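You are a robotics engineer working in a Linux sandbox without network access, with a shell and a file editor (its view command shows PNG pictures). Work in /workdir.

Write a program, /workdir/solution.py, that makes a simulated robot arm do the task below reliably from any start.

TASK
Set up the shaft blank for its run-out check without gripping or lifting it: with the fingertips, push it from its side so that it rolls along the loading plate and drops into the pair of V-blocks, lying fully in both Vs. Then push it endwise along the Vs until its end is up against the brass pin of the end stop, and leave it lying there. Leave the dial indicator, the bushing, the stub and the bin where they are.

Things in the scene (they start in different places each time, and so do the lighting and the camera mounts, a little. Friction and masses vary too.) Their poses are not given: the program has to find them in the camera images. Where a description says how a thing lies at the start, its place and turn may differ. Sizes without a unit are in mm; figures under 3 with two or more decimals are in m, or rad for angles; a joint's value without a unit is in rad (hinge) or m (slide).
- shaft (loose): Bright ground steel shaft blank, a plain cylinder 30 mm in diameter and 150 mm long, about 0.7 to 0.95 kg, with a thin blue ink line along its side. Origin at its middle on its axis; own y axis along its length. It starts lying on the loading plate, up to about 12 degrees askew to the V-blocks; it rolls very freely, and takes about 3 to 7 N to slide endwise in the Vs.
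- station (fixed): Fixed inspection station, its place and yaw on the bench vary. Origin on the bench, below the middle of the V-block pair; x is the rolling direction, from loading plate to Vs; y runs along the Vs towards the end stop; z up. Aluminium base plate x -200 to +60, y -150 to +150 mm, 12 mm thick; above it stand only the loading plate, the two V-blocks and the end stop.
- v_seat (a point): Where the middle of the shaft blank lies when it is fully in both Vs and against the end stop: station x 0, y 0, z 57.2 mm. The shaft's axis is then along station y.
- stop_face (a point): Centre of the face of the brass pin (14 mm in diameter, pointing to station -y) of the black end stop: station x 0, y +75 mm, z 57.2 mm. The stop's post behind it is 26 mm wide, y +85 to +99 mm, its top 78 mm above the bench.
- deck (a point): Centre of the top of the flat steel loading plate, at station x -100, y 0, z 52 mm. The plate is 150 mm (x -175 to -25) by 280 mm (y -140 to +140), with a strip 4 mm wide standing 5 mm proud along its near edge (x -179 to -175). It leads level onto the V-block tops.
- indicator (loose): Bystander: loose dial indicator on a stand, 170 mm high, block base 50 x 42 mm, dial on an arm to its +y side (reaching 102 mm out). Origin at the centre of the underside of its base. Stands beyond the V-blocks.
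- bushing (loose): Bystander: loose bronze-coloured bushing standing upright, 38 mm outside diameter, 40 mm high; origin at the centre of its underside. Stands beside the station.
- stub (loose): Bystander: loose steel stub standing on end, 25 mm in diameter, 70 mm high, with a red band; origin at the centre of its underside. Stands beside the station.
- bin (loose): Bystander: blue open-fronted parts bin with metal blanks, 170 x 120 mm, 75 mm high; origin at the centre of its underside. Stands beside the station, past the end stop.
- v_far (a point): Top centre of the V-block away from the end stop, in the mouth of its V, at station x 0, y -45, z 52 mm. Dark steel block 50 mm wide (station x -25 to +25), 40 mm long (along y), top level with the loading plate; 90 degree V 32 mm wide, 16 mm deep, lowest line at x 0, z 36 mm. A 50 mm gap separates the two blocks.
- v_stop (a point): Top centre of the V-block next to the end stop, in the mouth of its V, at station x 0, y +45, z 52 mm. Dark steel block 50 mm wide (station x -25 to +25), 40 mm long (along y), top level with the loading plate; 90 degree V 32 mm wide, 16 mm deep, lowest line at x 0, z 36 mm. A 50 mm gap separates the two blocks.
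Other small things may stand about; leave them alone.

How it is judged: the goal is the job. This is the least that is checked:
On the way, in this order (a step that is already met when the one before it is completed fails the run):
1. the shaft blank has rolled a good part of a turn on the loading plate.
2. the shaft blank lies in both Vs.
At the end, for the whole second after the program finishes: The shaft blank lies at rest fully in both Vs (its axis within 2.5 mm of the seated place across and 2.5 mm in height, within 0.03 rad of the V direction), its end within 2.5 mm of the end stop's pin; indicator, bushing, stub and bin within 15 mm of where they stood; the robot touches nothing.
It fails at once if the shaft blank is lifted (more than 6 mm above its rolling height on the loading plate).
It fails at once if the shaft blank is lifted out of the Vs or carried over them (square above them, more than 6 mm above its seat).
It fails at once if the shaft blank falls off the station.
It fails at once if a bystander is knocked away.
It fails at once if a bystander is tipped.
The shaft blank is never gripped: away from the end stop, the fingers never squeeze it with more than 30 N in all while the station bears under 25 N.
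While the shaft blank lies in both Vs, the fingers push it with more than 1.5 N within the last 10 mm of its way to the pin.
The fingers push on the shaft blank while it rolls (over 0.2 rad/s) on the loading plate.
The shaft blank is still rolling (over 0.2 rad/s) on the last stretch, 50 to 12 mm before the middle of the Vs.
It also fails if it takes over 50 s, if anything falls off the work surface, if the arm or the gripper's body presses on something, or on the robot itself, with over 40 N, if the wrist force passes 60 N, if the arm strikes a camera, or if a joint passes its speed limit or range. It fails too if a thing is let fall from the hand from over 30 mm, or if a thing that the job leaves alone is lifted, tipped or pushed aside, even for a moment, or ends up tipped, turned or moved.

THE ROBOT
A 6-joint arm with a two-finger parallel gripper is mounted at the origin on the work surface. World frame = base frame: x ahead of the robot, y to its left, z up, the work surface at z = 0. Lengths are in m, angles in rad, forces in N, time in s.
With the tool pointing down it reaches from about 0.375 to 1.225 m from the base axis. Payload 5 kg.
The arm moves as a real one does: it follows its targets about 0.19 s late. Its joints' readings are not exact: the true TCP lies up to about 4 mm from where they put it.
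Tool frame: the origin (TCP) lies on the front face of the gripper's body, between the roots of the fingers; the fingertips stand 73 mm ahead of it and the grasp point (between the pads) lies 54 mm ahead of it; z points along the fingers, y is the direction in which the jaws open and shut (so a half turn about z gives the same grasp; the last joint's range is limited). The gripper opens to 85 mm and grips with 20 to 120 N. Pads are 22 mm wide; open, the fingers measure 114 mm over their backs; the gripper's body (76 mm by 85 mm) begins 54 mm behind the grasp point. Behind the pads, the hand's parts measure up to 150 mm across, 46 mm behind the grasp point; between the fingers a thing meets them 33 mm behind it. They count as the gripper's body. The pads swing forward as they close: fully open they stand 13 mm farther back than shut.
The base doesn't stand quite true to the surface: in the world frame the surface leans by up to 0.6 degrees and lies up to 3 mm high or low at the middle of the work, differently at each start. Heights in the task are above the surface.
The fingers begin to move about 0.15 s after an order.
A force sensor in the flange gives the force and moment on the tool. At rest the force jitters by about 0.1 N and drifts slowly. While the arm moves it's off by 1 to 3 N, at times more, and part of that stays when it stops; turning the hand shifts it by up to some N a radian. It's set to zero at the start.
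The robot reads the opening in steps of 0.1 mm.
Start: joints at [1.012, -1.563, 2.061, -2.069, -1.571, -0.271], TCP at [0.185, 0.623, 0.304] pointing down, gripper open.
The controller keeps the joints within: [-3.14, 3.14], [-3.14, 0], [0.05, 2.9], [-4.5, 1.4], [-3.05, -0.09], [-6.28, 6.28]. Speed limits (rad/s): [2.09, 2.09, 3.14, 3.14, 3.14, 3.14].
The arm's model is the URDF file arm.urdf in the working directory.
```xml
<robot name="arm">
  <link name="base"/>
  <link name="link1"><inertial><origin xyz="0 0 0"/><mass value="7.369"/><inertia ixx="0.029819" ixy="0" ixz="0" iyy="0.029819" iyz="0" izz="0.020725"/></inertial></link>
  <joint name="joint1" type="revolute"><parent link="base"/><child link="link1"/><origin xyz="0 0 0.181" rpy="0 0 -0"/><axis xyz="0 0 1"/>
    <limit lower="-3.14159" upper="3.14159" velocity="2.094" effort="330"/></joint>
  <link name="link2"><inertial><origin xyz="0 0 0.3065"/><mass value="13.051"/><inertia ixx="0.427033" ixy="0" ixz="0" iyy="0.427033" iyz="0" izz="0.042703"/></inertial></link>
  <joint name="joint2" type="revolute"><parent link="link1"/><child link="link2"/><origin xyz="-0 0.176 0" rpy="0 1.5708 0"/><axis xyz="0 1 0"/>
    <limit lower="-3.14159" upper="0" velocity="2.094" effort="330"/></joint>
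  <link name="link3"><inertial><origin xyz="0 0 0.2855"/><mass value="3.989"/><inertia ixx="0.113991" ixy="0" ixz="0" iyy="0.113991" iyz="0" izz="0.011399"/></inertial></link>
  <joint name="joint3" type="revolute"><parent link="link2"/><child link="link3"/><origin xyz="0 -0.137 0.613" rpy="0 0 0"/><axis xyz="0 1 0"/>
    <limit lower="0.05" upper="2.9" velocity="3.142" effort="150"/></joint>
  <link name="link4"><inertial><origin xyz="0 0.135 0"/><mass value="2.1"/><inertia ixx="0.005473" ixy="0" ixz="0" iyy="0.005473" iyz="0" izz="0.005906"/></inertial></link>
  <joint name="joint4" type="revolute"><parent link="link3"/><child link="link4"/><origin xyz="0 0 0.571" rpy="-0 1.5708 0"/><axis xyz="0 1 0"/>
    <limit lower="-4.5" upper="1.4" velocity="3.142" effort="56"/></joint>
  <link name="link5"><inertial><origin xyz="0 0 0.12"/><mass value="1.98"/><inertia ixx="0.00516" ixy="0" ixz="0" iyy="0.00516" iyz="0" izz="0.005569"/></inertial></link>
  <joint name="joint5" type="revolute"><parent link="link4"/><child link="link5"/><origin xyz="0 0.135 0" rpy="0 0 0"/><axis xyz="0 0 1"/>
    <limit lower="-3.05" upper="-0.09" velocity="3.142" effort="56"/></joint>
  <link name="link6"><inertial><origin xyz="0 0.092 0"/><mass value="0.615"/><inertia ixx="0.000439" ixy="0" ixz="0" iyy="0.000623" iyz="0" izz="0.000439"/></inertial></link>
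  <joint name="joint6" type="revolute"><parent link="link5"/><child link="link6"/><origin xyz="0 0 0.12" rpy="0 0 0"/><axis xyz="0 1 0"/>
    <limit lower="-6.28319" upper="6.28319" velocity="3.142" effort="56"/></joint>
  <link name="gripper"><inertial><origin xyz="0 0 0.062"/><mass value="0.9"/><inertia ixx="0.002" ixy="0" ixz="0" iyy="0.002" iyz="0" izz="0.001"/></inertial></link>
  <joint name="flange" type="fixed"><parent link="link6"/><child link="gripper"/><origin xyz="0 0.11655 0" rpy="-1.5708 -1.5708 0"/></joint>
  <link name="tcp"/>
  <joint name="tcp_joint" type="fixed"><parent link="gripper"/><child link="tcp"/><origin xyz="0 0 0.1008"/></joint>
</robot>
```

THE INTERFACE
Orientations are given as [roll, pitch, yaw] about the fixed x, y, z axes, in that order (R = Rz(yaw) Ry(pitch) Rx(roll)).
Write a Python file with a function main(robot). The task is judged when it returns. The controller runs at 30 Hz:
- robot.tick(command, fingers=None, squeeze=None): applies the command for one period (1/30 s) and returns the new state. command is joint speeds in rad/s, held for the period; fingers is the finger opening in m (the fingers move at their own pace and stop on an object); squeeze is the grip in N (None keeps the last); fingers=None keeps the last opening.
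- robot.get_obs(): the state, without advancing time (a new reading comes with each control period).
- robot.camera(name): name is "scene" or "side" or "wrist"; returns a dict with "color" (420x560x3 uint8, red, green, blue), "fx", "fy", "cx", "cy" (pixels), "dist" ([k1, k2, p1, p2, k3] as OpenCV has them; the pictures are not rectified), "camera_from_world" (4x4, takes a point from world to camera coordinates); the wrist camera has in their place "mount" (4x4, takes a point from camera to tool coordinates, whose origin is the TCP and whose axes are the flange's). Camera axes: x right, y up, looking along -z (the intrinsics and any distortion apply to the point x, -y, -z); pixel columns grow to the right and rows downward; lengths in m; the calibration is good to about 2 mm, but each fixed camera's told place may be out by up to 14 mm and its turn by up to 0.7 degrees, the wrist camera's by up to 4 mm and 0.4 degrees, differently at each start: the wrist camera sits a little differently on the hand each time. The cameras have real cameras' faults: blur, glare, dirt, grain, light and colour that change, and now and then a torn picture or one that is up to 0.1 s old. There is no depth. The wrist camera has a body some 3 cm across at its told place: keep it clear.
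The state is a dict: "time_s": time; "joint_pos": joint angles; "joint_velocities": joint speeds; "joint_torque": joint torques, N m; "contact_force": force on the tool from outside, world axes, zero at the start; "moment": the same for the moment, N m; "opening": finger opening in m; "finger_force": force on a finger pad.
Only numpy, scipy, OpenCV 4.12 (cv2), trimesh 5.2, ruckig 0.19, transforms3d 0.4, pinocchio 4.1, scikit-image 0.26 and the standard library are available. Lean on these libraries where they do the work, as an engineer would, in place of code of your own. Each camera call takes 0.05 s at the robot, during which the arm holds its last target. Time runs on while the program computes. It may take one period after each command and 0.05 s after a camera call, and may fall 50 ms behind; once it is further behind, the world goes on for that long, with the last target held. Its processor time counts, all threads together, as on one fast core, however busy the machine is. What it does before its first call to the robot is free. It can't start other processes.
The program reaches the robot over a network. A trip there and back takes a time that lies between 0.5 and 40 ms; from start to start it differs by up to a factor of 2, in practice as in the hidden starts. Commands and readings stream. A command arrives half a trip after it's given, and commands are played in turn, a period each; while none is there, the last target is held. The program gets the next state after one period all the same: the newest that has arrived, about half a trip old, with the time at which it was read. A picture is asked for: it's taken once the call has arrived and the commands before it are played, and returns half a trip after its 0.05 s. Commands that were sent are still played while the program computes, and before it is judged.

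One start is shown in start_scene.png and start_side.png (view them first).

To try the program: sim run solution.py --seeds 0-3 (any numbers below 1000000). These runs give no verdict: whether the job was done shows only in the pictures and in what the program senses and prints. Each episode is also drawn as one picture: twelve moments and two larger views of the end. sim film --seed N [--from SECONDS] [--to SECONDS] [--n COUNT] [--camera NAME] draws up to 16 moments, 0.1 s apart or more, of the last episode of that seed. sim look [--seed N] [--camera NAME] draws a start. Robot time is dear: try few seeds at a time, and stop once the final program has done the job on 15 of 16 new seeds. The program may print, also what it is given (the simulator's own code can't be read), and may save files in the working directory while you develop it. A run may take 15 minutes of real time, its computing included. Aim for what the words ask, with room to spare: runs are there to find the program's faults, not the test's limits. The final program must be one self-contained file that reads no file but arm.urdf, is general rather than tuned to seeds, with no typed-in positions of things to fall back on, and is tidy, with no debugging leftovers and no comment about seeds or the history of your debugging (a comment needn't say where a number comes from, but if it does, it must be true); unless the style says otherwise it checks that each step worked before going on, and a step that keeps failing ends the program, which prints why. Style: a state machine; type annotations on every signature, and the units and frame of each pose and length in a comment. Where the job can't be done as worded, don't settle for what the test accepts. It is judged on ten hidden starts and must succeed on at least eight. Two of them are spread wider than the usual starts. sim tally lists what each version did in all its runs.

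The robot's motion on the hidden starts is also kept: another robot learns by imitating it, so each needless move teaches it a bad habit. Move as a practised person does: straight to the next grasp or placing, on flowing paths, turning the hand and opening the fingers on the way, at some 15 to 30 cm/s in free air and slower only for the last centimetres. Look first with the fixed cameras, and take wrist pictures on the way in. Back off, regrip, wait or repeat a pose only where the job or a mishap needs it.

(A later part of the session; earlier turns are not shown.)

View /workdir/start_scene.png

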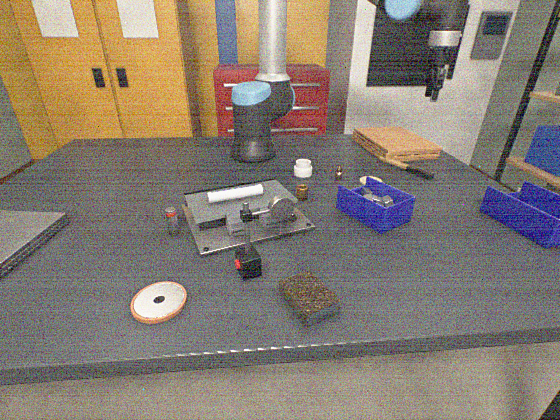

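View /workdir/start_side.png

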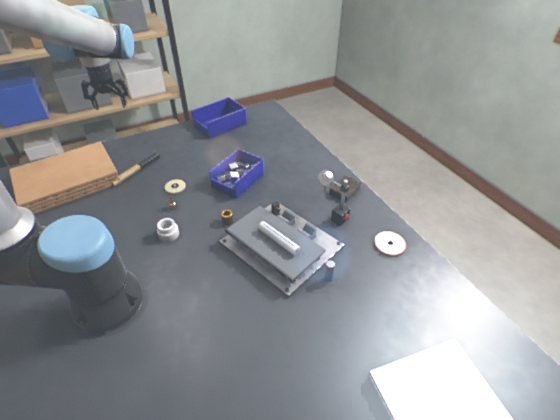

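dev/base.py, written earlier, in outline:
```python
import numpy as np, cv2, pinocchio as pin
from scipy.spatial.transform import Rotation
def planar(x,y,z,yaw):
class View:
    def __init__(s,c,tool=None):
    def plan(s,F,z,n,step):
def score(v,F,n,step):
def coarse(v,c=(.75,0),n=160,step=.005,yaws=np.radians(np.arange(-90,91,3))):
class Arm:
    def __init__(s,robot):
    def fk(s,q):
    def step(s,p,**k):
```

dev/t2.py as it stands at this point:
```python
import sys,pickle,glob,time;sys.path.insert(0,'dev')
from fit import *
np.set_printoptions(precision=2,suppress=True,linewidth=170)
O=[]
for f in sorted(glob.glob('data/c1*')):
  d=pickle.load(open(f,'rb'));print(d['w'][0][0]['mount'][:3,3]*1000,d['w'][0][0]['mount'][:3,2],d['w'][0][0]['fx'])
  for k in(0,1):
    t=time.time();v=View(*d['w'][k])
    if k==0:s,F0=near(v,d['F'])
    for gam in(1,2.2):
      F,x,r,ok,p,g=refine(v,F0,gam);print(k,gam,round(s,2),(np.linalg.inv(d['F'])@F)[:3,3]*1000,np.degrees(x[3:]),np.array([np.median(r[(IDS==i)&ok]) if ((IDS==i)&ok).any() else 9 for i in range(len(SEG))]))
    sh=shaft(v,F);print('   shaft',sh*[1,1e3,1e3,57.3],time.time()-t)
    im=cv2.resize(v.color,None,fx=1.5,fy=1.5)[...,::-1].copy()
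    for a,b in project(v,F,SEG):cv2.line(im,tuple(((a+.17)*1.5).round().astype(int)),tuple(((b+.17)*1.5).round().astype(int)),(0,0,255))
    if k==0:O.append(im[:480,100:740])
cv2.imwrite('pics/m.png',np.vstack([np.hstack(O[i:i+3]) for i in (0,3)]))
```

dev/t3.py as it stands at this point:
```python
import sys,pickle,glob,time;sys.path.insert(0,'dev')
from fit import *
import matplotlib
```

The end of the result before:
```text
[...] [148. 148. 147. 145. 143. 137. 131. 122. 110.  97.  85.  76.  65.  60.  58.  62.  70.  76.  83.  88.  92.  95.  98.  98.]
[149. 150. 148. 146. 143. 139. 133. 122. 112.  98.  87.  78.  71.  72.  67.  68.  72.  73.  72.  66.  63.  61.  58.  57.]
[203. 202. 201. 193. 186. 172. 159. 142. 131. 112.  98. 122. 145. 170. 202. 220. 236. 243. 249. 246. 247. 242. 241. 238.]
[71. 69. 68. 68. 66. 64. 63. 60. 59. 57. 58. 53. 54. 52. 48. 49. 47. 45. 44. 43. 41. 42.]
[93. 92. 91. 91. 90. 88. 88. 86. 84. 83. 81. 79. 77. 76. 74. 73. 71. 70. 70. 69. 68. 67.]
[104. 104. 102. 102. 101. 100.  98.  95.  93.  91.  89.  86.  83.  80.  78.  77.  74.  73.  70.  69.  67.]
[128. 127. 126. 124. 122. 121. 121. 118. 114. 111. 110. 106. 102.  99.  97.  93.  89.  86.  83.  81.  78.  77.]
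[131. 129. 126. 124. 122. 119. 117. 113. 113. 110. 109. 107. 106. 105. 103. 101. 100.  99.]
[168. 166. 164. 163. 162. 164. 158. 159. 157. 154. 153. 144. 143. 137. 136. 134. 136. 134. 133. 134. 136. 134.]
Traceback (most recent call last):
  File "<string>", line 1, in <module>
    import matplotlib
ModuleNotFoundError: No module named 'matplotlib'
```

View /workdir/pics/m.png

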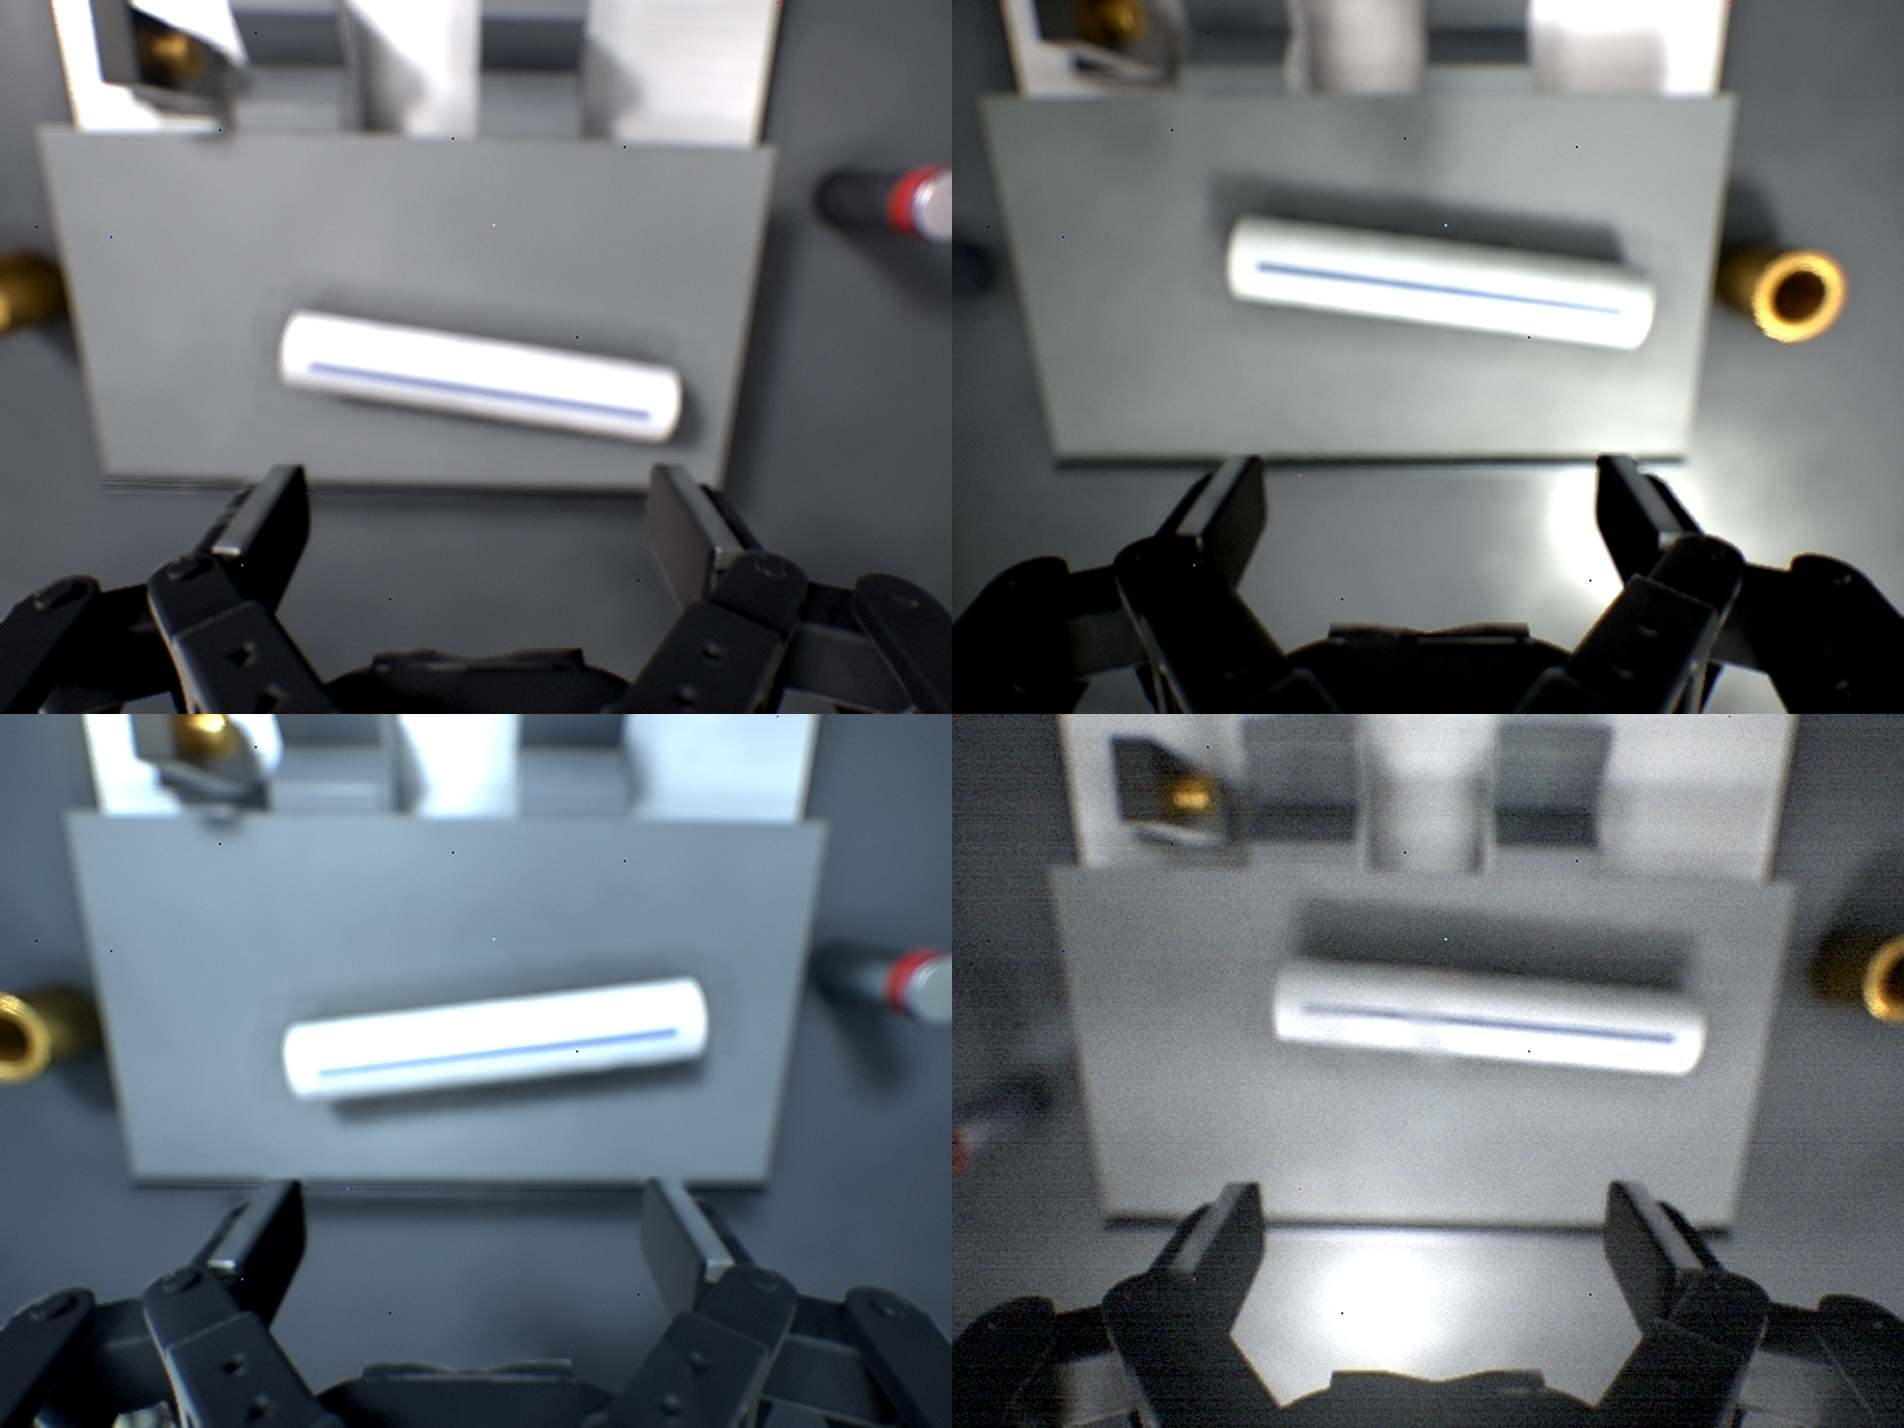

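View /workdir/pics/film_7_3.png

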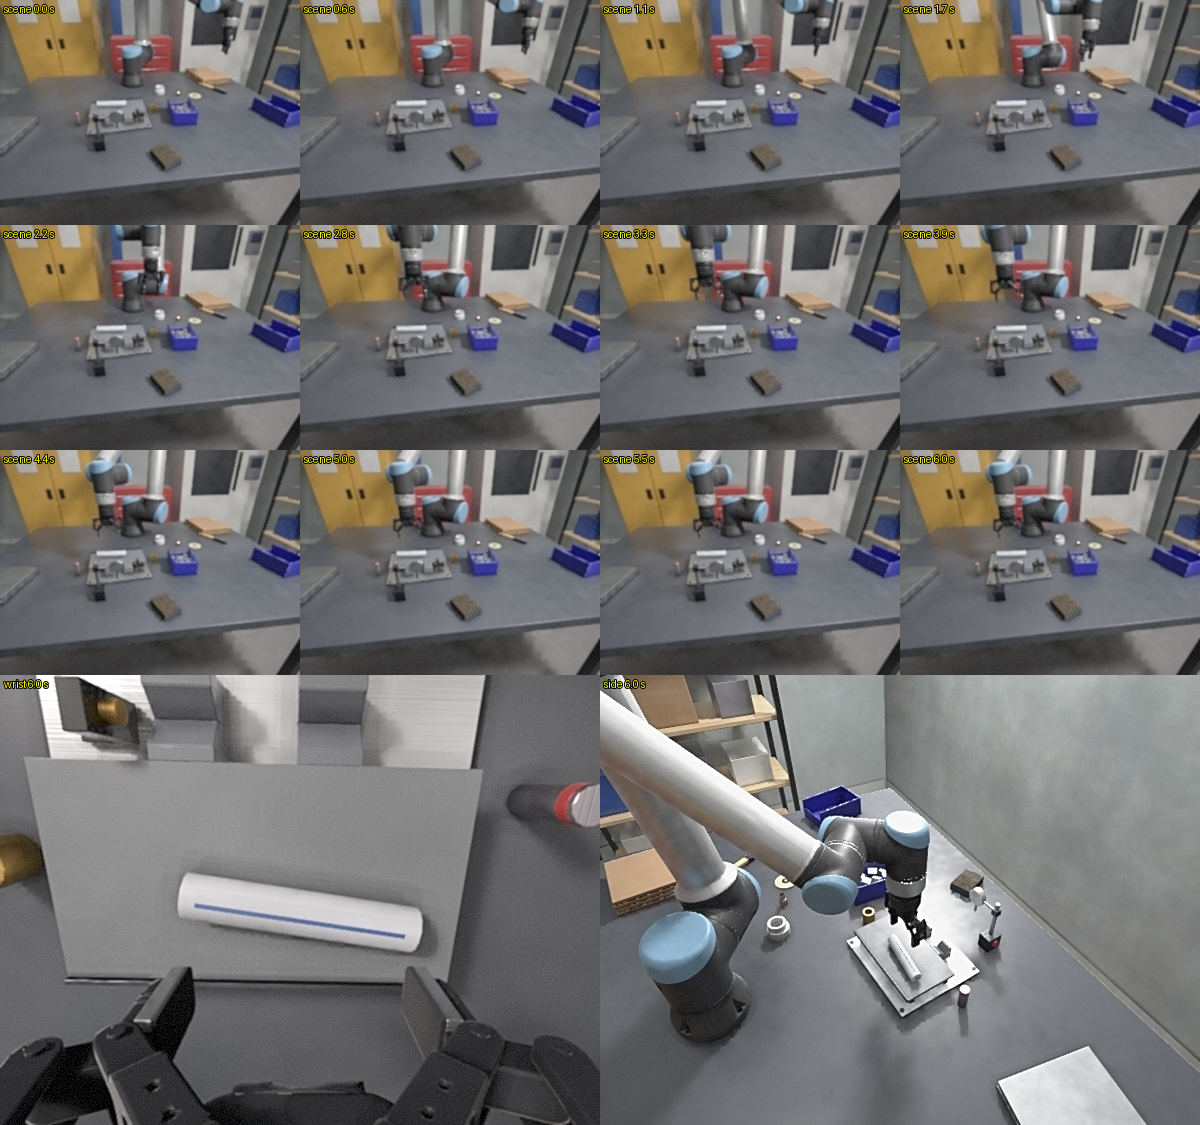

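```bash
cd /workdir; cat > dev/vis.py <<'E'
from base import planar,Arm,DT
import numpy as np,cv2
from scipy.optimize import least_squares
from scipy.ndimage import gaussian_filter1d
class View:
    def __init__(s,c,tool=None):
        K=np.array([[c['fx'],0,c['cx']],[0,c['fy'],c['cy']],[0,0,1.]]);s.K=K
        m=cv2.initUndistortRectifyMap(K,np.asarray(c['dist'],float),None,K,(560,420),cv2.CV_32FC1)
        s.color=cv2.remap(c['color'],*m,cv2.INTER_LINEAR,borderMode=cv2.BORDER_REPLICATE)
        T=c['camera_from_world'] if tool is None else np.linalg.inv(tool@c['mount'])
        s.T=np.diag([1,-1,-1,1.])@T; s.P=K@s.T[:3]
        g=cv2.medianBlur(cv2.cvtColor(s.color,cv2.COLOR_RGB2GRAY),3).astype('f4')
        s.g=np.log(g+12);s.lin=(g/255)**2.2
def project(v,F,P):
    M=v.P@F;h=P@M[:,:3].T+M[:,3];return h[...,:2]/h[...,2:]
# x0,y0,x1,y1,z ; bright on the left of the direction seen from above
ST=np.array([(60,-145,60,145,12),(55,150,-15,150,12),(-15,-150,55,-150,12),
 (-25,-70,-25,-135,52),(-25,20,-25,-20,52),(-25,135,-25,105,52),
 (-30,140,-170,140,52),(-170,-140,-30,-140,52),(-175,90,-175,-90,52),(25,-28,25,-62,52),(25,62,25,28,52)])/1000
SH=np.array([(16,-72,16,72,0),(-16,72,-16,-72,0),(8,76,-8,76,12),(-8,-76,8,-76,12)])/1000
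def match(v,F,E,span,step,yaws,soft,signed=True,w=None):
    n=int(span/step);m=int(np.abs(E[:,:4]).max()/step)+3;c=n+m;out=[]
    L=np.abs(E[:,2:4]-E[:,:2]).sum(1);w=np.sqrt(L) if w is None else np.array(w,float);w=w/w.sum()
    I=np.round(E[:,:4]/step).astype(int)+m;N=2*n+1
    for y in yaws:
        G=F@planar(0,0,0,y);C={}
        for z in set(E[:,4]):
            A=np.array([[step,0,-step*c],[0,step,-step*c],[0,0,z],[0,0,1]])
            im=cv2.warpPerspective(v.g,v.P@G@A,(2*c+1,2*c+1),flags=cv2.INTER_LINEAR|cv2.WARP_INVERSE_MAP,borderMode=cv2.BORDER_REPLICATE)
            gx=cv2.Sobel(im,-1,1,0);gy=cv2.Sobel(im,-1,0,1);nr=np.sqrt(gx*gx+gy*gy+soft**2)
            C[z]=(-np.cumsum(gx/nr,0),np.cumsum(gy/nr,1))
        S=0
        for (a,b,a1,b1),z,k in zip(I,E[:,4],w):
            s=C[z][int(a!=a1)];r=(s[b1:b1+N,a1:a1+N]-s[b:b+N,a:a+N])/(abs(a1-a)+abs(b1-b));S=S+k*(r if signed else np.abs(r))
        i,j=np.unravel_index(S.argmax(),S.shape);out.append((S.max(),G@planar((j-n)*step,(i-n)*step,0,0)))
    return max(out,key=lambda b:b[0])
def pieces(E,L=.016):
    o=[];ids=[]
    for k,e in enumerate(E):
        a=e[[0,1,4]];b=e[[2,3,4]];n=max(1,round(np.linalg.norm(b-a)/L));p=np.linspace(a,b,n+1);o+=list(zip(p[:-1],p[1:]));ids+=[k]*n
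    return np.array(o),np.array(ids)
PC,IDS=pieces(ST)
def edges(v,F,PC,R,im):
    uv=project(v,F,PC);t=uv[:,1]-uv[:,0];n=np.c_[t[:,1],-t[:,0]]/np.linalg.norm(t,axis=1)[:,None];c=uv.mean(1)
    s=np.arange(-R-3,R+3.1,.5);a=np.linspace(-.5,.5,11)
    G=(c[:,None,None]+a[None,:,None,None]*t[:,None,None]+s[None,None,:,None]*n[:,None,None]).astype('f4')
    pr=cv2.remap(im,G.reshape(len(c),-1,2),None,cv2.INTER_LINEAR,borderMode=cv2.BORDER_REPLICATE).reshape(G.shape[:3]).mean(1)
    A=gaussian_filter1d(pr,3,order=1,axis=1)
    pk=(A[:,1:-1]>A[:,:-2])&(A[:,1:-1]>=A[:,2:])&(np.abs(s[1:-1])<=R)
    W=A[:,1:-1]*pk;k=W.argmax(1)+1;i=np.arange(len(c))
    off=s[k]+.25*(A[i,k-1]-A[i,k+1])/(A[i,k-1]-2*A[i,k]+A[i,k+1]-1e-9)
    ok=(W.max(1)>.006*pr.mean(1))&(c>8).all(1)&(c<[552,412]).all(1)
    return c+off[:,None]*n,n,ok
def delta(x):
    T=np.eye(4);T[:3,:3]=cv2.Rodrigues(x[3:6])[0];T[:3,3]=x[:3];return T
def refine(v,F0,im):
    x=np.zeros(6);w=np.ones(len(PC))
    for R in(7,5,3):
        p,n,ok=edges(v,F0@delta(x),PC,R,im)
        res=lambda x:((project(v,F0@delta(x),PC.mean(1))-p)*n).sum(1)
        for _ in range(2):
            w=ok/np.sqrt(1+(res(x)/(R/3))**2)
            x=least_squares(lambda x:np.r_[res(x)*w,x[2]/.01,x[3:5]/.004],x,method='lm').x
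    return F0@delta(x),x,res(x),ok
def station(v,F):
    s,F0=match(v,F,ST,.045,.003,np.radians(np.arange(-6,6.1,1.5)),.2);return (s,F0)+refine(v,F0,v.lin)
def shaft(v,F,x=-.1,span=.09,z=.067):
    s,G=match(v,F@planar(x,0,z,0),SH,span,.003,np.radians(np.arange(-24,24.1,3)),.5,w=[2,2,1,1])
    s,G=match(v,G,SH,.005,.001,np.radians(np.arange(-2,2.1,.5)),.5,w=[2,2,1,1])
    G=np.linalg.inv(F)@G;return np.array([s,G[0,3],G[1,3],np.arctan2(G[1,0],G[0,0])])
E
cat > dev/t2.py <<'E'
import sys,pickle,glob,time;sys.path.insert(0,'dev')
from vis import *
np.set_printoptions(precision=2,suppress=True,linewidth=170)
for f in sorted(glob.glob('data/c1*')):
  d=pickle.load(open(f,'rb'));print(f)
  for k in(0,1):
    t=time.time();v=View(*d['w'][k])
    if k==0:s,F0,*_=station(v,d['F'])
    for im in(v.lin**(1/2.2),v.lin):
      F,x,r,ok=refine(v,F0,im);print(k,round(s,2),(np.linalg.inv(d['F'])@F@[-.1,0,0,1])[:3]*1000,np.degrees(x[3:]),np.array([np.median(r[(IDS==i)&ok]) if ((IDS==i)&ok).any() else 9 for i in range(len(ST))]),ok.mean().round(2))
    sh=shaft(v,F);print('   shaft',sh*[1,1e3,1e3,57.3],time.time()-t)
E
python3 dev/t2.py
```

```text
data/c1_1799222442_539.pkl
0 0.65 [-89.45  -6.07  -4.81] [ 0.17  0.   -0.49] [-0.23  0.71 -0.06 -2.97  9.    1.58  0.29  0.45 -0.53 -2.44 -1.21] 0.85
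0 0.65 [-89.99  -5.71  -6.86] [ 0.16  0.07 -0.43] [-0.37  0.55 -0.05 -2.5   9.    0.77  0.71  0.57 -1.02 -3.15 -2.38] 0.85
   shaft [   0.92 -119.17  -31.41  -10.  ] 0.05985832214355469
1 0.65 [-88.37  -6.19  -3.7 ] [-0.07 -0.02 -0.37] [ 9.    0.37  0.09 -3.72  9.    3.11 -0.77 -0.02  0.05  9.    9.  ] 0.46
1 0.65 [-86.4   -8.79  -2.33] [-0.16  0.15  1.27] [ 9.   -2.22 -3.24 -1.17 -0.99  0.82 -0.05 -3.71  0.6   9.    9.  ] 0.39
   shaft [   0.91 -122.51  -28.95  -12.  ] 0.03833651542663574
data/c1_1799222442_604.pkl
0 0.85 [-102.47   10.04   -3.65] [ 0.2  -0.36 -0.04] [-0.1   1.09 -0.03  0.94  0.42  1.42  0.01  0.5  -1.16  0.8   1.43] 0.96
0 0.85 [-102.65   10.5    -5.79] [ 0.24 -0.23 -0.16] [-0.38  1.79 -0.19  0.59  0.21  1.16  0.03  0.65 -1.15 -0.16  0.81] 0.97
   shaft [   0.91 -117.01  -30.72   -8.  ] 0.053037405014038086
1 0.85 [-102.36    9.42   -3.32] [ 0.13 -0.25  0.23] [ 9.    1.6   0.33  2.48  1.85  2.73 -0.09  0.18 -1.02  9.    9.  ] 0.57
1 0.85 [-102.31    9.72   -4.99] [ 0.14 -0.3   0.34] [ 9.    1.88  0.07  2.    1.25  2.2   0.04  0.17 -0.77  9.    9.  ] 0.6
   shaft [   0.93 -117.01  -30.72   -8.  ] 0.036766767501831055
data/c1_1799222442_609.pkl
0 0.81 [-88.59   8.21  -2.21] [-0.01  0.04  0.15] [-0.32  0.    0.72 -0.94  9.    1.63  0.51  0.24 -1.91  0.28 -0.16] 0.94
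0 0.81 [-88.69   8.24  -3.78] [-0.05  0.17  0.17] [-0.84 -0.16  0.95 -0.89  9.    0.2   0.74  0.12 -1.87 -0.23 -0.89] 0.94
   shaft [  0.85 -93.97 -32.32  -8.5 ] 0.05228376388549805
1 0.81 [-87.02   7.92  -1.69] [ 0.15  0.01 -0.11] [ 9.    0.47  0.06  2.79  3.24  9.    0.17  0.12 -0.24  9.    9.  ] 0.52
1 0.81 [-86.61   8.06  -2.93] [ 0.11  0.08 -0.03] [ 9.   -1.29 -0.53  1.93  1.02  9.    0.11  0.15 -0.21  9.    9.  ] 0.55
   shaft [  0.91 -95.93 -32.03  -7.5 ] 0.03703498840332031
data/c1_1799222442_706.pkl
0 0.69 [-113.07  -14.33   -4.26] [ 0.12 -0.09 -1.07] [-0.38  1.42  0.16  9.    9.    1.11  0.23  0.46 -1.02 -2.83 -0.65] 0.88
0 0.69 [-113.48  -13.97   -5.64] [ 0.15 -0.05 -1.09] [-0.64  1.66 -0.11  9.    9.    0.9   0.22  0.57 -1.38 -3.07 -1.52] 0.88
   shaft [  0.9  -94.4  -22.15 -10.  ] 0.05267786979675293
1 0.69 [-112.02  -14.51   -3.41] [-0.02 -0.04 -0.71] [ 9.    0.45  0.36 -4.12  9.    9.   -0.41 -0.2   0.18  9.    9.  ] 0.54
1 0.69 [-111.85  -14.31   -4.66] [ 0.02  0.04 -0.76] [ 9.    1.08 -0.25 -4.1   9.    9.   -0.47  0.11  0.13  9.    9.  ] 0.54
   shaft [  0.91 -95.39 -22.03 -10.  ] 0.037546634674072266
data/c1_1799222449_604.pkl
0 0.93 [-91.04  -6.27   0.11] [ 0.25 -0.22 -0.92] [ 0.03  1.17 -0.33  0.16  2.24  2.57  0.    0.9  -0.87  1.25  3.22] 1.0
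0 0.93 [-91.05  -6.15  -1.32] [ 0.3  -0.18 -0.92] [ 0.05  1.53 -0.43 -0.13  1.87  2.23  0.13  0.85 -0.76  0.7   2.92] 1.0
   shaft [   0.9  -107.2   -17.85    7.5 ] 0.05242180824279785
1 0.93 [-91.71  -6.58   0.37] [ 0.11 -0.1  -0.74] [ 9.    1.14 -0.16  0.77  1.99  2.89  0.43  0.44 -1.47  9.    9.  ] 0.6
1 0.93 [-91.64  -6.63  -0.88] [ 0.13 -0.13 -0.46] [ 9.    0.55 -0.83  0.92  1.18  0.85  0.28  0.53 -1.41  9.    9.  ] 0.6
   shaft [   0.93 -107.19  -17.85    7.  ] 0.03783726692199707
data/c1_1799222449_626.pkl
0 0.78 [-111.5   -14.7     2.48] [ 0.06  0.1  -1.14] [-0.3   0.13  0.06 -0.56  9.    0.88  0.47  0.57 -2.11 -1.03 -0.03] 0.93
0 0.78 [-112.06  -14.7     0.95] [ 0.05  0.25 -1.14] [-0.64  0.04 -0.04 -0.66  9.    0.42  0.8   0.75 -2.12 -1.97 -1.12] 0.93
   shaft [  0.86 -77.29 -25.22  -4.  ] 0.05560755729675293
1 0.78 [-109.58  -14.98    3.28] [ 0.01  0.14 -1.16] [ 9.    0.16 -0.31  0.22  9.    9.    0.02  0.19 -0.2   9.    9.  ] 0.54
1 0.78 [-109.8   -15.01    2.16] [-0.01  0.21 -1.06] [ 9.   -1.26 -0.99  0.56  1.31  1.58  0.29  0.45 -0.31  9.    9.  ] 0.6
   shaft [  0.9  -78.29 -25.21  -4.  ] 0.03708934783935547
```

```bash
cd /workdir; cat > dev/exp1.py <<'E'
import pickle, time, sys
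sys.path.insert(0,'/workdir/dev')
import base
from vis import *
np.set_printoptions(precision=1,suppress=True,linewidth=170)
def main(robot):
    a=Arm(robot);d={'w':[],'log':[]}
    for n in ('scene','side'): d[n]=robot.camera(n)
    R=base.coarse(base.View(d['side']))[0];F=planar(R[1],R[2],0,R[3]);d['F']=F
    def P(x,y,z): return np.r_[(F@[x,y,z,1])[:3],np.arctan2(F[1,0],F[0,0])]
    def tcp(): return (np.linalg.inv(F)@a.fk(a.o['joint_pos']))[:3,3]
    def force(): return F[:3,:3].T@a.o['contact_force']
    def hold(n,**k):
        for i in range(n):a.step(a.p,**k)
    def pic():
        c=robot.camera('wrist');a.o=robot.get_obs();d['w'].append((c,a.fk(a.o['joint_pos'])));return View(*d['w'][-1])
    a.move(P(-.07,-.01,.29),3.);hold(10)
    v=pic();F=station(v,F)[2];d['F1']=F;s=shaft(v,F);print('shaft',s*[1,1e3,1e3,57.3])
    x0=s[1]-.015-.011-.05*abs(np.tan(s[3]))-.007;y=s[2];z=.060+.060
    a.move(P(x0,y,z+.04),1.);a.move(P(x0,y,z),.7);hold(8);f0=force();pic()
    x=x0;i=0
    while x<-.028:
        i+=1;x+=min(i/8,1)*.05*DT;a.step(P(x,y,z))
        if i%4==0:print(round(a.o['time_s'],1),tcp()*1e3,force()-f0)
        if i%15==0:pic()
    hold(20);pic()
    a.move(P(-.06,y,z),.6);hold(8);pic();f0=force()
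    while force()[2]-f0[2]<4 and z>.10:
        z-=.005*DT;a.step(P(-.06,y,z))
    print('touch: tip-deck',tcp()[2]*1e3-112,(z*1e3-112),force()-f0);d['touch']=tcp()
    a.move(P(-.05,y,.2),.8);hold(8);v=pic();s=shaft(v,F,0,.06,.0572);print('shaft',s*[1,1e3,1e3,57.3])
    pickle.dump(d,open(f'/workdir/data/c2_{R[1]*1000:.0f}_{R[2]*1000:.0f}.pkl','wb'))
E
sim run dev/exp1.py --seeds 2,5,6 || sim run dev/exp1.py --seeds 5-6
```

```text
seed 2: ran (13.62 s, 0.05 s of it while the program computed)
  peaks (forces smoothed over 0.04 s; joint_speed as a share of its limit): {'wrist_N': 21.82, 'joint_speed': 0.48}
  printed:
    shaft [  0.9 -94.4 -22.1 -10. ]
    5.7 [-136.   -22.2  120.1] [0.3 0.5 0. ]
    5.8 [-134.4  -22.2  120. ] [0.2 0.2 0.2]
    6.0 [-130.1  -22.2  120. ] [-0.5  0.5 -0.6]
    6.1 [-122.2  -22.2  119.9] [-0.7  0.1  0. ]
    6.3 [-116.9  -22.2  120. ] [ 0.8 -0.7 -0.7]
    6.4 [-110.9  -22.2  120. ] [-0.4  0.1 -0.3]
    6.5 [-104.5  -22.2  120. ] [0.3 0.5 0.4]
    6.7 [-95.9 -22.2 120. ] [ 0.6  1.3 -0.9]
    6.9 [-90.6 -22.2 120. ] [-1.2  0.7  1. ]
    7.0 [-84.4 -22.2 120. ] [-0.7 -0.2  0.8]
    7.1 [-77.9 -22.2 120. ] [-0.2  0.8  0.6]
    7.3 [-69.4 -22.2 120. ] [-0.6 -0.4 -0.6]
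    7.5 [-64.  -22.1 120. ] [-0.5  0.   0. ]
    7.6 [-57.7 -22.2 120. ] [-0.4  0.3  1. ]
    7.7 [-51.2 -22.2 120. ] [-0.8  0.2 -0.3]
    7.9 [-43.3 -22.2 120. ] [-0.4 -0.8 -0.5]
    8.0 [-37.5 -22.2 120. ] [-0.1  0.6 -0.2]
    touch: tip-deck 1.5296559160463659 0.500000000000199 [-5.2 -1.2 10.2]
    shaft [  0.8  -1.  -36.    0. ]
seed 5: ran (13.74 s, 0.05 s of it while the program computed)
  peaks (forces smoothed over 0.04 s; joint_speed as a share of its limit): {'wrist_N': 39.23, 'joint_speed': 0.42}
  printed:
    shaft [   0.9 -120.2  -31.2  -10.5]
    5.7 [-162.3  -31.2  120.1] [-0.1 -0.  -0.1]
    5.8 [-160.6  -31.2  120. ] [-0.7 -0.1  1. ]
    6.0 [-156.3  -31.2  120. ] [-1.1  0.6  0.8]
    6.1 [-148.3  -31.2  120. ] [-1.1  0.7  0.3]
    6.3 [-143.2  -31.2  120. ] [-3.1  0.9  0.8]
    6.4 [-137.2  -31.2  120. ] [-1.6  0.4  0.7]
    6.5 [-130.7  -31.2  120. ] [-1.2  0.3  0. ]
    6.7 [-121.8  -31.3  120. ] [-0.8 -0.3  0.5]
    6.9 [-116.7  -31.3  120. ] [-2.8  1.1  0.1]
    7.0 [-110.6  -31.2  120. ] [-1.6  0.7  0.6]
    7.1 [-104.1  -31.2  120. ] [-2.1 -0.2  0.7]
    7.3 [-95.8 -31.3 120. ] [-1.1  0.5  0.4]
    7.5 [-90.4 -31.2 119.9] [-1.8 -0.3  0.6]
    7.6 [-84.  -31.2 120. ] [-1.6 -0.4  0.5]
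    7.7 [-77.5 -31.2 120. ] [-1.7  0.3  0.6]
    7.9 [-69.5 -31.2 120. ] [-1.1  0.8  0.8]
    8.0 [-63.8 -31.2 120. ] [-1.3  1.1  0.3]
    8.2 [-57.4 -31.2 120. ] [-1.9  0.   1. ]
    8.4 [-48.1 -31.3 120. ] [0.4 0.7 0.1]
    8.5 [-43.  -31.2 120. ] [-0.6  0.8 -0.4]
    8.6 [-37.1 -31.3 120. ] [-0.7  0.9  0. ]
    touch: tip-deck 3.7674771057224063 2.8333333333334707 [-1.6 -0.3  6. ]
    shaft [  0.8  -1.8 -52.9  -1. ]
seed 6: ran (13.61 s, 0.05 s of it while the program computed)
  peaks (forces smoothed over 0.04 s; joint_speed as a share of its limit): {'wrist_N': 20.84, 'joint_speed': 0.57}
  printed:
    shaft [  0.8 -77.3 -25.2  -4. ]
    5.7 [-113.6  -25.1  120.1] [-0.2  0.1  0. ]
    5.8 [-111.9  -25.2  120. ] [-0.8 -0.2 -0.7]
    6.0 [-107.7  -25.2  120. ] [-0.4  0.4 -0.6]
    6.1 [-99.6 -25.3 120. ] [ 0.3  0.5 -0.6]
    6.3 [-94.5 -25.2 120. ] [-4.  -0.3  2.4]
    6.4 [-88.5 -25.2 120. ] [-2.3  0.5  0.1]
    6.5 [-82.1 -25.2 120. ] [-1.9 -0.3 -0.1]
    6.7 [-73.2 -25.3 120. ] [ 0.3  0.7 -0.6]
    6.9 [-68.1 -25.2 120. ] [-1.1 -0.1 -0.2]
    7.0 [-62.  -25.2 120. ] [-2.2 -0.3  0.3]
    7.1 [-55.5 -25.2 120. ] [-1.4  0.2  0.6]
    7.3 [-47.2 -25.2 120. ] [-0.6  0.8 -0. ]
    7.5 [-41.6 -25.2 120. ] [-0.5  0.2 -0.6]
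    touch: tip-deck -1.0976768357631386 -1.99999999999973 [-1.3  0.2  4.4]
    shaft [  0.6   0.  -29.    0. ]
seed 2 drawn, picture: /workdir/pics/film_10_2.png
seed 5 drawn, picture: /workdir/pics/film_10_5.png
seed 6 drawn, picture: /workdir/pics/film_10_6.png
3 run
```

```bash
cd /workdir; cat > dev/t3.py <<'E'
import sys,pickle,glob,time;sys.path.insert(0,'dev')
from vis import *
np.set_printoptions(precision=1,suppress=True,linewidth=170)
rows=[]
for f in sorted(glob.glob('data/c2*')):
  d=pickle.load(open(f,'rb'));print(f);F=d['F1'];I=[]
  for c,T in d['w']:
    v=View(c,T);p=(np.linalg.inv(F)@T)[:3,3];print(p*1e3,shaft(v,F,p[0]+.03,.06)*[1,1e3,1e3,57.3]);I.append(cv2.resize(c['color'][...,::-1],None,fx=.7,fy=.7))
  rows.append(np.hstack([I[1],I[3]]+I[-3:]))
cv2.imwrite('pics/m.png',np.vstack(rows))
E
python3 dev/t3.py
```

View /workdir/pics/m.png

View /workdir/pics/film_10_5.png

```text
data/c2_539_65.pkl
[-80.4  -3.6 297. ] [   0.9 -119.4  -31.4  -10. ]
[-162.5  -31.2  120.3] [   0.8 -120.9  -35.2  -10. ]
[-149.8  -31.2  120. ] [   0.7 -114.2  -35.3   -9. ]
[-124.6  -31.3  120. ] [  0.7 -89.7 -39.3  -9. ]
[-100.   -31.3  120. ] [  0.7 -65.9 -44.2  -9.5]
[-75.  -31.2 120. ] [  0.8 -40.2 -46.3 -10. ]
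[-49.6 -31.2 120. ] [  0.6 -16.5 -51.1  -9.5]
[-28.2 -31.1 119.3] [  0.6  39.8 -31.    0.5]
[-59.7 -31.3 120. ] [  0.4  -0.7 -56.    0.5]
[-50.  -31.3 199.5] [  0.6   0.1 -55.    1. ]
data/c2_626_-128.pkl
[-59.    5.7 289.5] [  0.8 -77.4 -25.5  -4. ]
[-113.8  -25.2  120.3] [  0.6 -78.3 -23.7  -4. ]
[-101.1  -25.2  120. ] [  0.6 -75.3 -22.8  -4. ]
[-75.9 -25.3 120. ] [  0.7 -50.2 -24.8  -3.5]
[-51.3 -25.3 120. ] [  0.6  34.7 -29.   -0.5]
[-28.  -25.2 120. ] [  0.7  42.  -29.    0. ]
[-59.7 -25.2 120. ] [  0.3   2.2 -26.9   2. ]
[-50.  -25.2 199.5] [ 0.6 36.  30.  -1. ]
data/c2_706_-62.pkl
[-56.3   4.2 295.8] [  0.9 -94.5 -22.4 -10. ]
[-136.2  -22.2  120.3] [  0.8 -94.8 -24.1  -9.5]
[-123.6  -22.2  119.9] [  0.8 -93.4 -24.3  -9. ]
[-98.7 -22.2 120. ] [  0.8 -69.8 -26.1  -9. ]
[-73.3 -22.1 120. ] [  0.7 -44.1 -30.3  -9. ]
[-48.7 -22.1 120.1] [  0.8 -20.1 -34.2  -9. ]
[-27.  -22.2 120. ] [  0.7   1.4 -29.1   1. ]
[-59.6 -22.2 120. ] [  0.5  -0.6 -40.    0. ]
[-50.  -22.2 199.6] [  0.8   0.  -40.    0. ]
```

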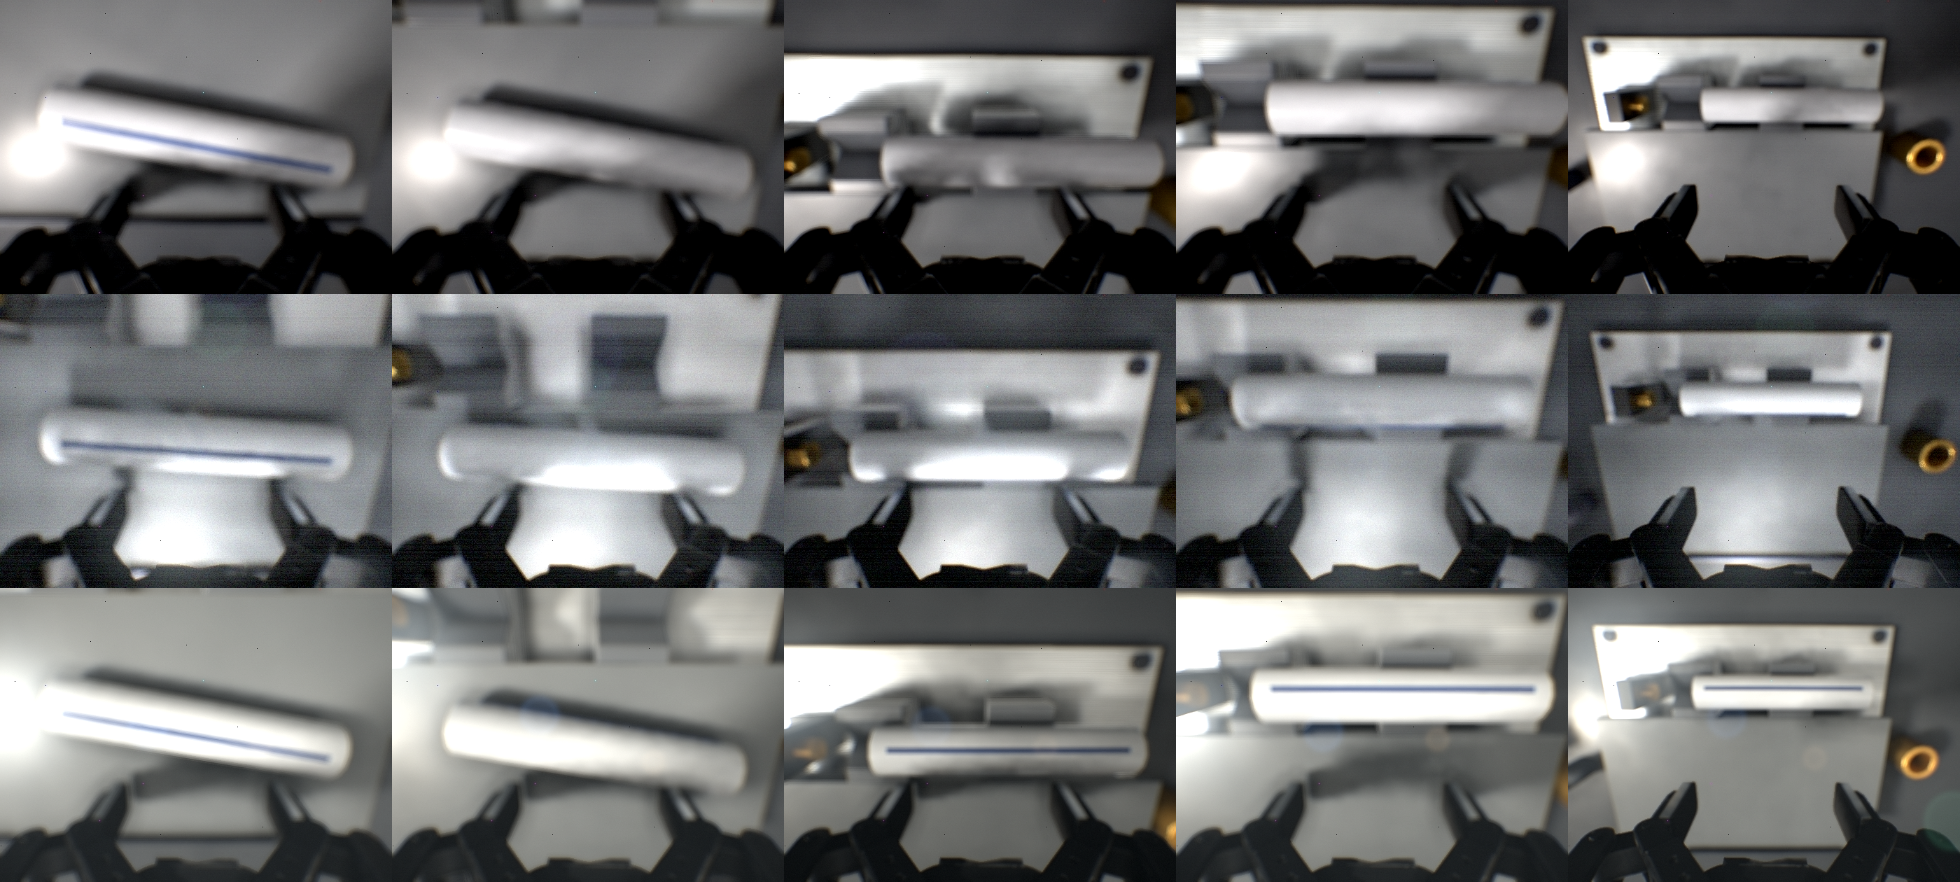

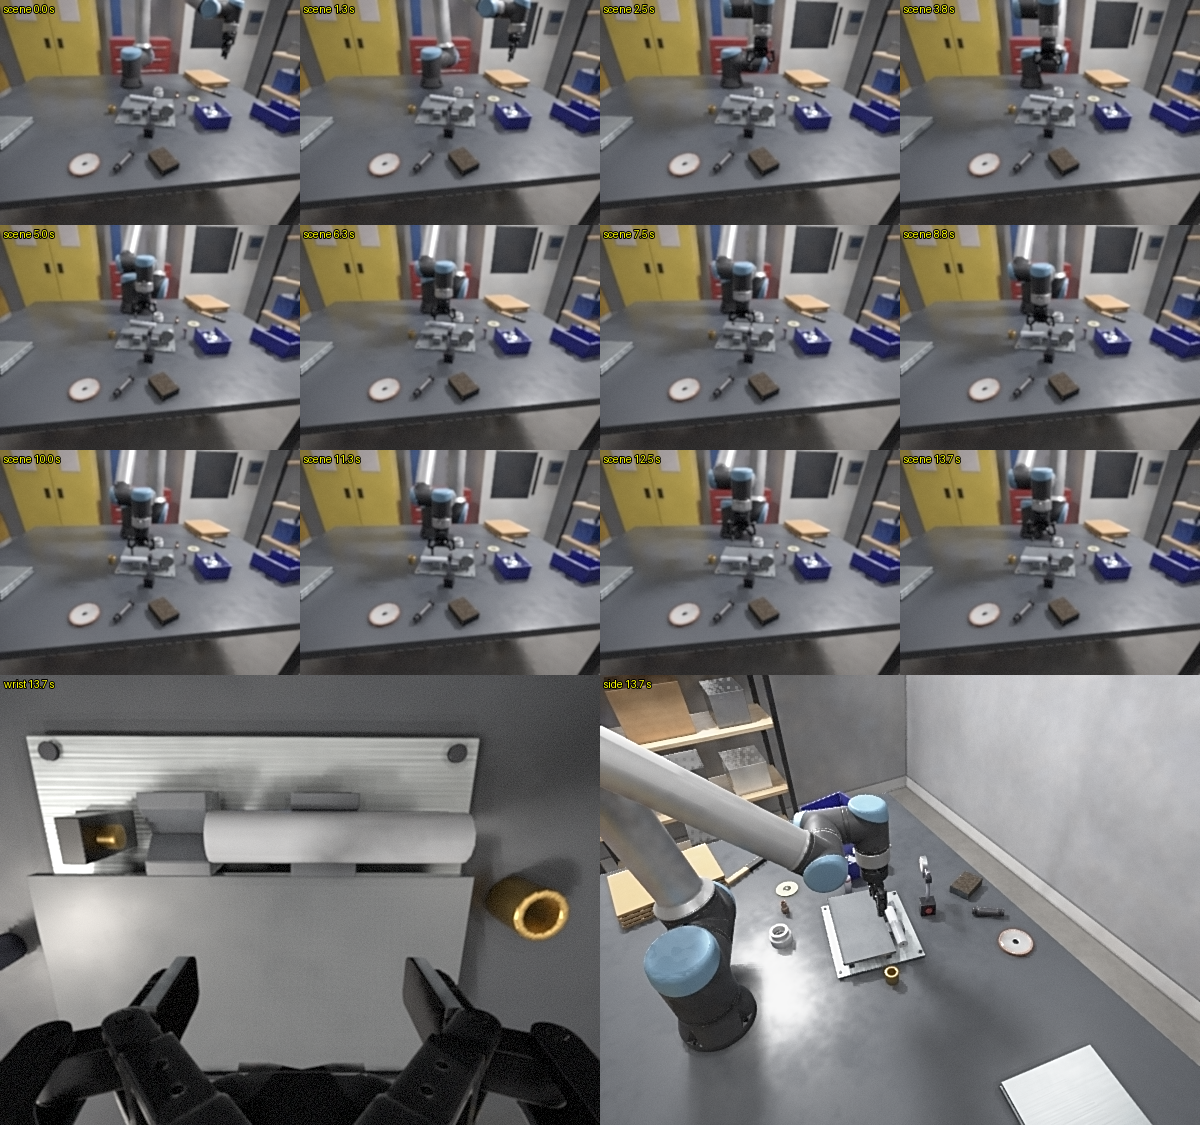

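```bash
cd /workdir; cat > dev/t4.py <<'E'
import sys,pickle,glob,time;sys.path.insert(0,'dev')
from vis import *
O=[]
for f in sorted(glob.glob('data/c1*')):
  d=pickle.load(open(f,'rb'));v=View(d['w'][0][0],np.eye(4))
  im=cv2.resize((255*(v.color/255)**.6).astype('u1'),None,fx=3,fy=3,interpolation=cv2.INTER_CUBIC)[...,::-1].copy()
  for s in(1,-1):
    P=np.array([(11,50,25),(11,50,60),(11,42.7,60),(-11,42.7,60),(-11,42.7,25)])*[1,s,1]/1e3
    cv2.polylines(im,[((project(v,np.eye(4),P)+.33)*3).round().astype('i4')],False,(0,0,255))
  O.append(np.hstack([im[750:1180,240:620],im[750:1180,1080:1460]]))
cv2.imwrite('pics/m.png',np.vstack([np.hstack(O[i:i+2]) for i in (0,2,4)]))
E
python3 dev/t4.py
```

View /workdir/pics/m.png

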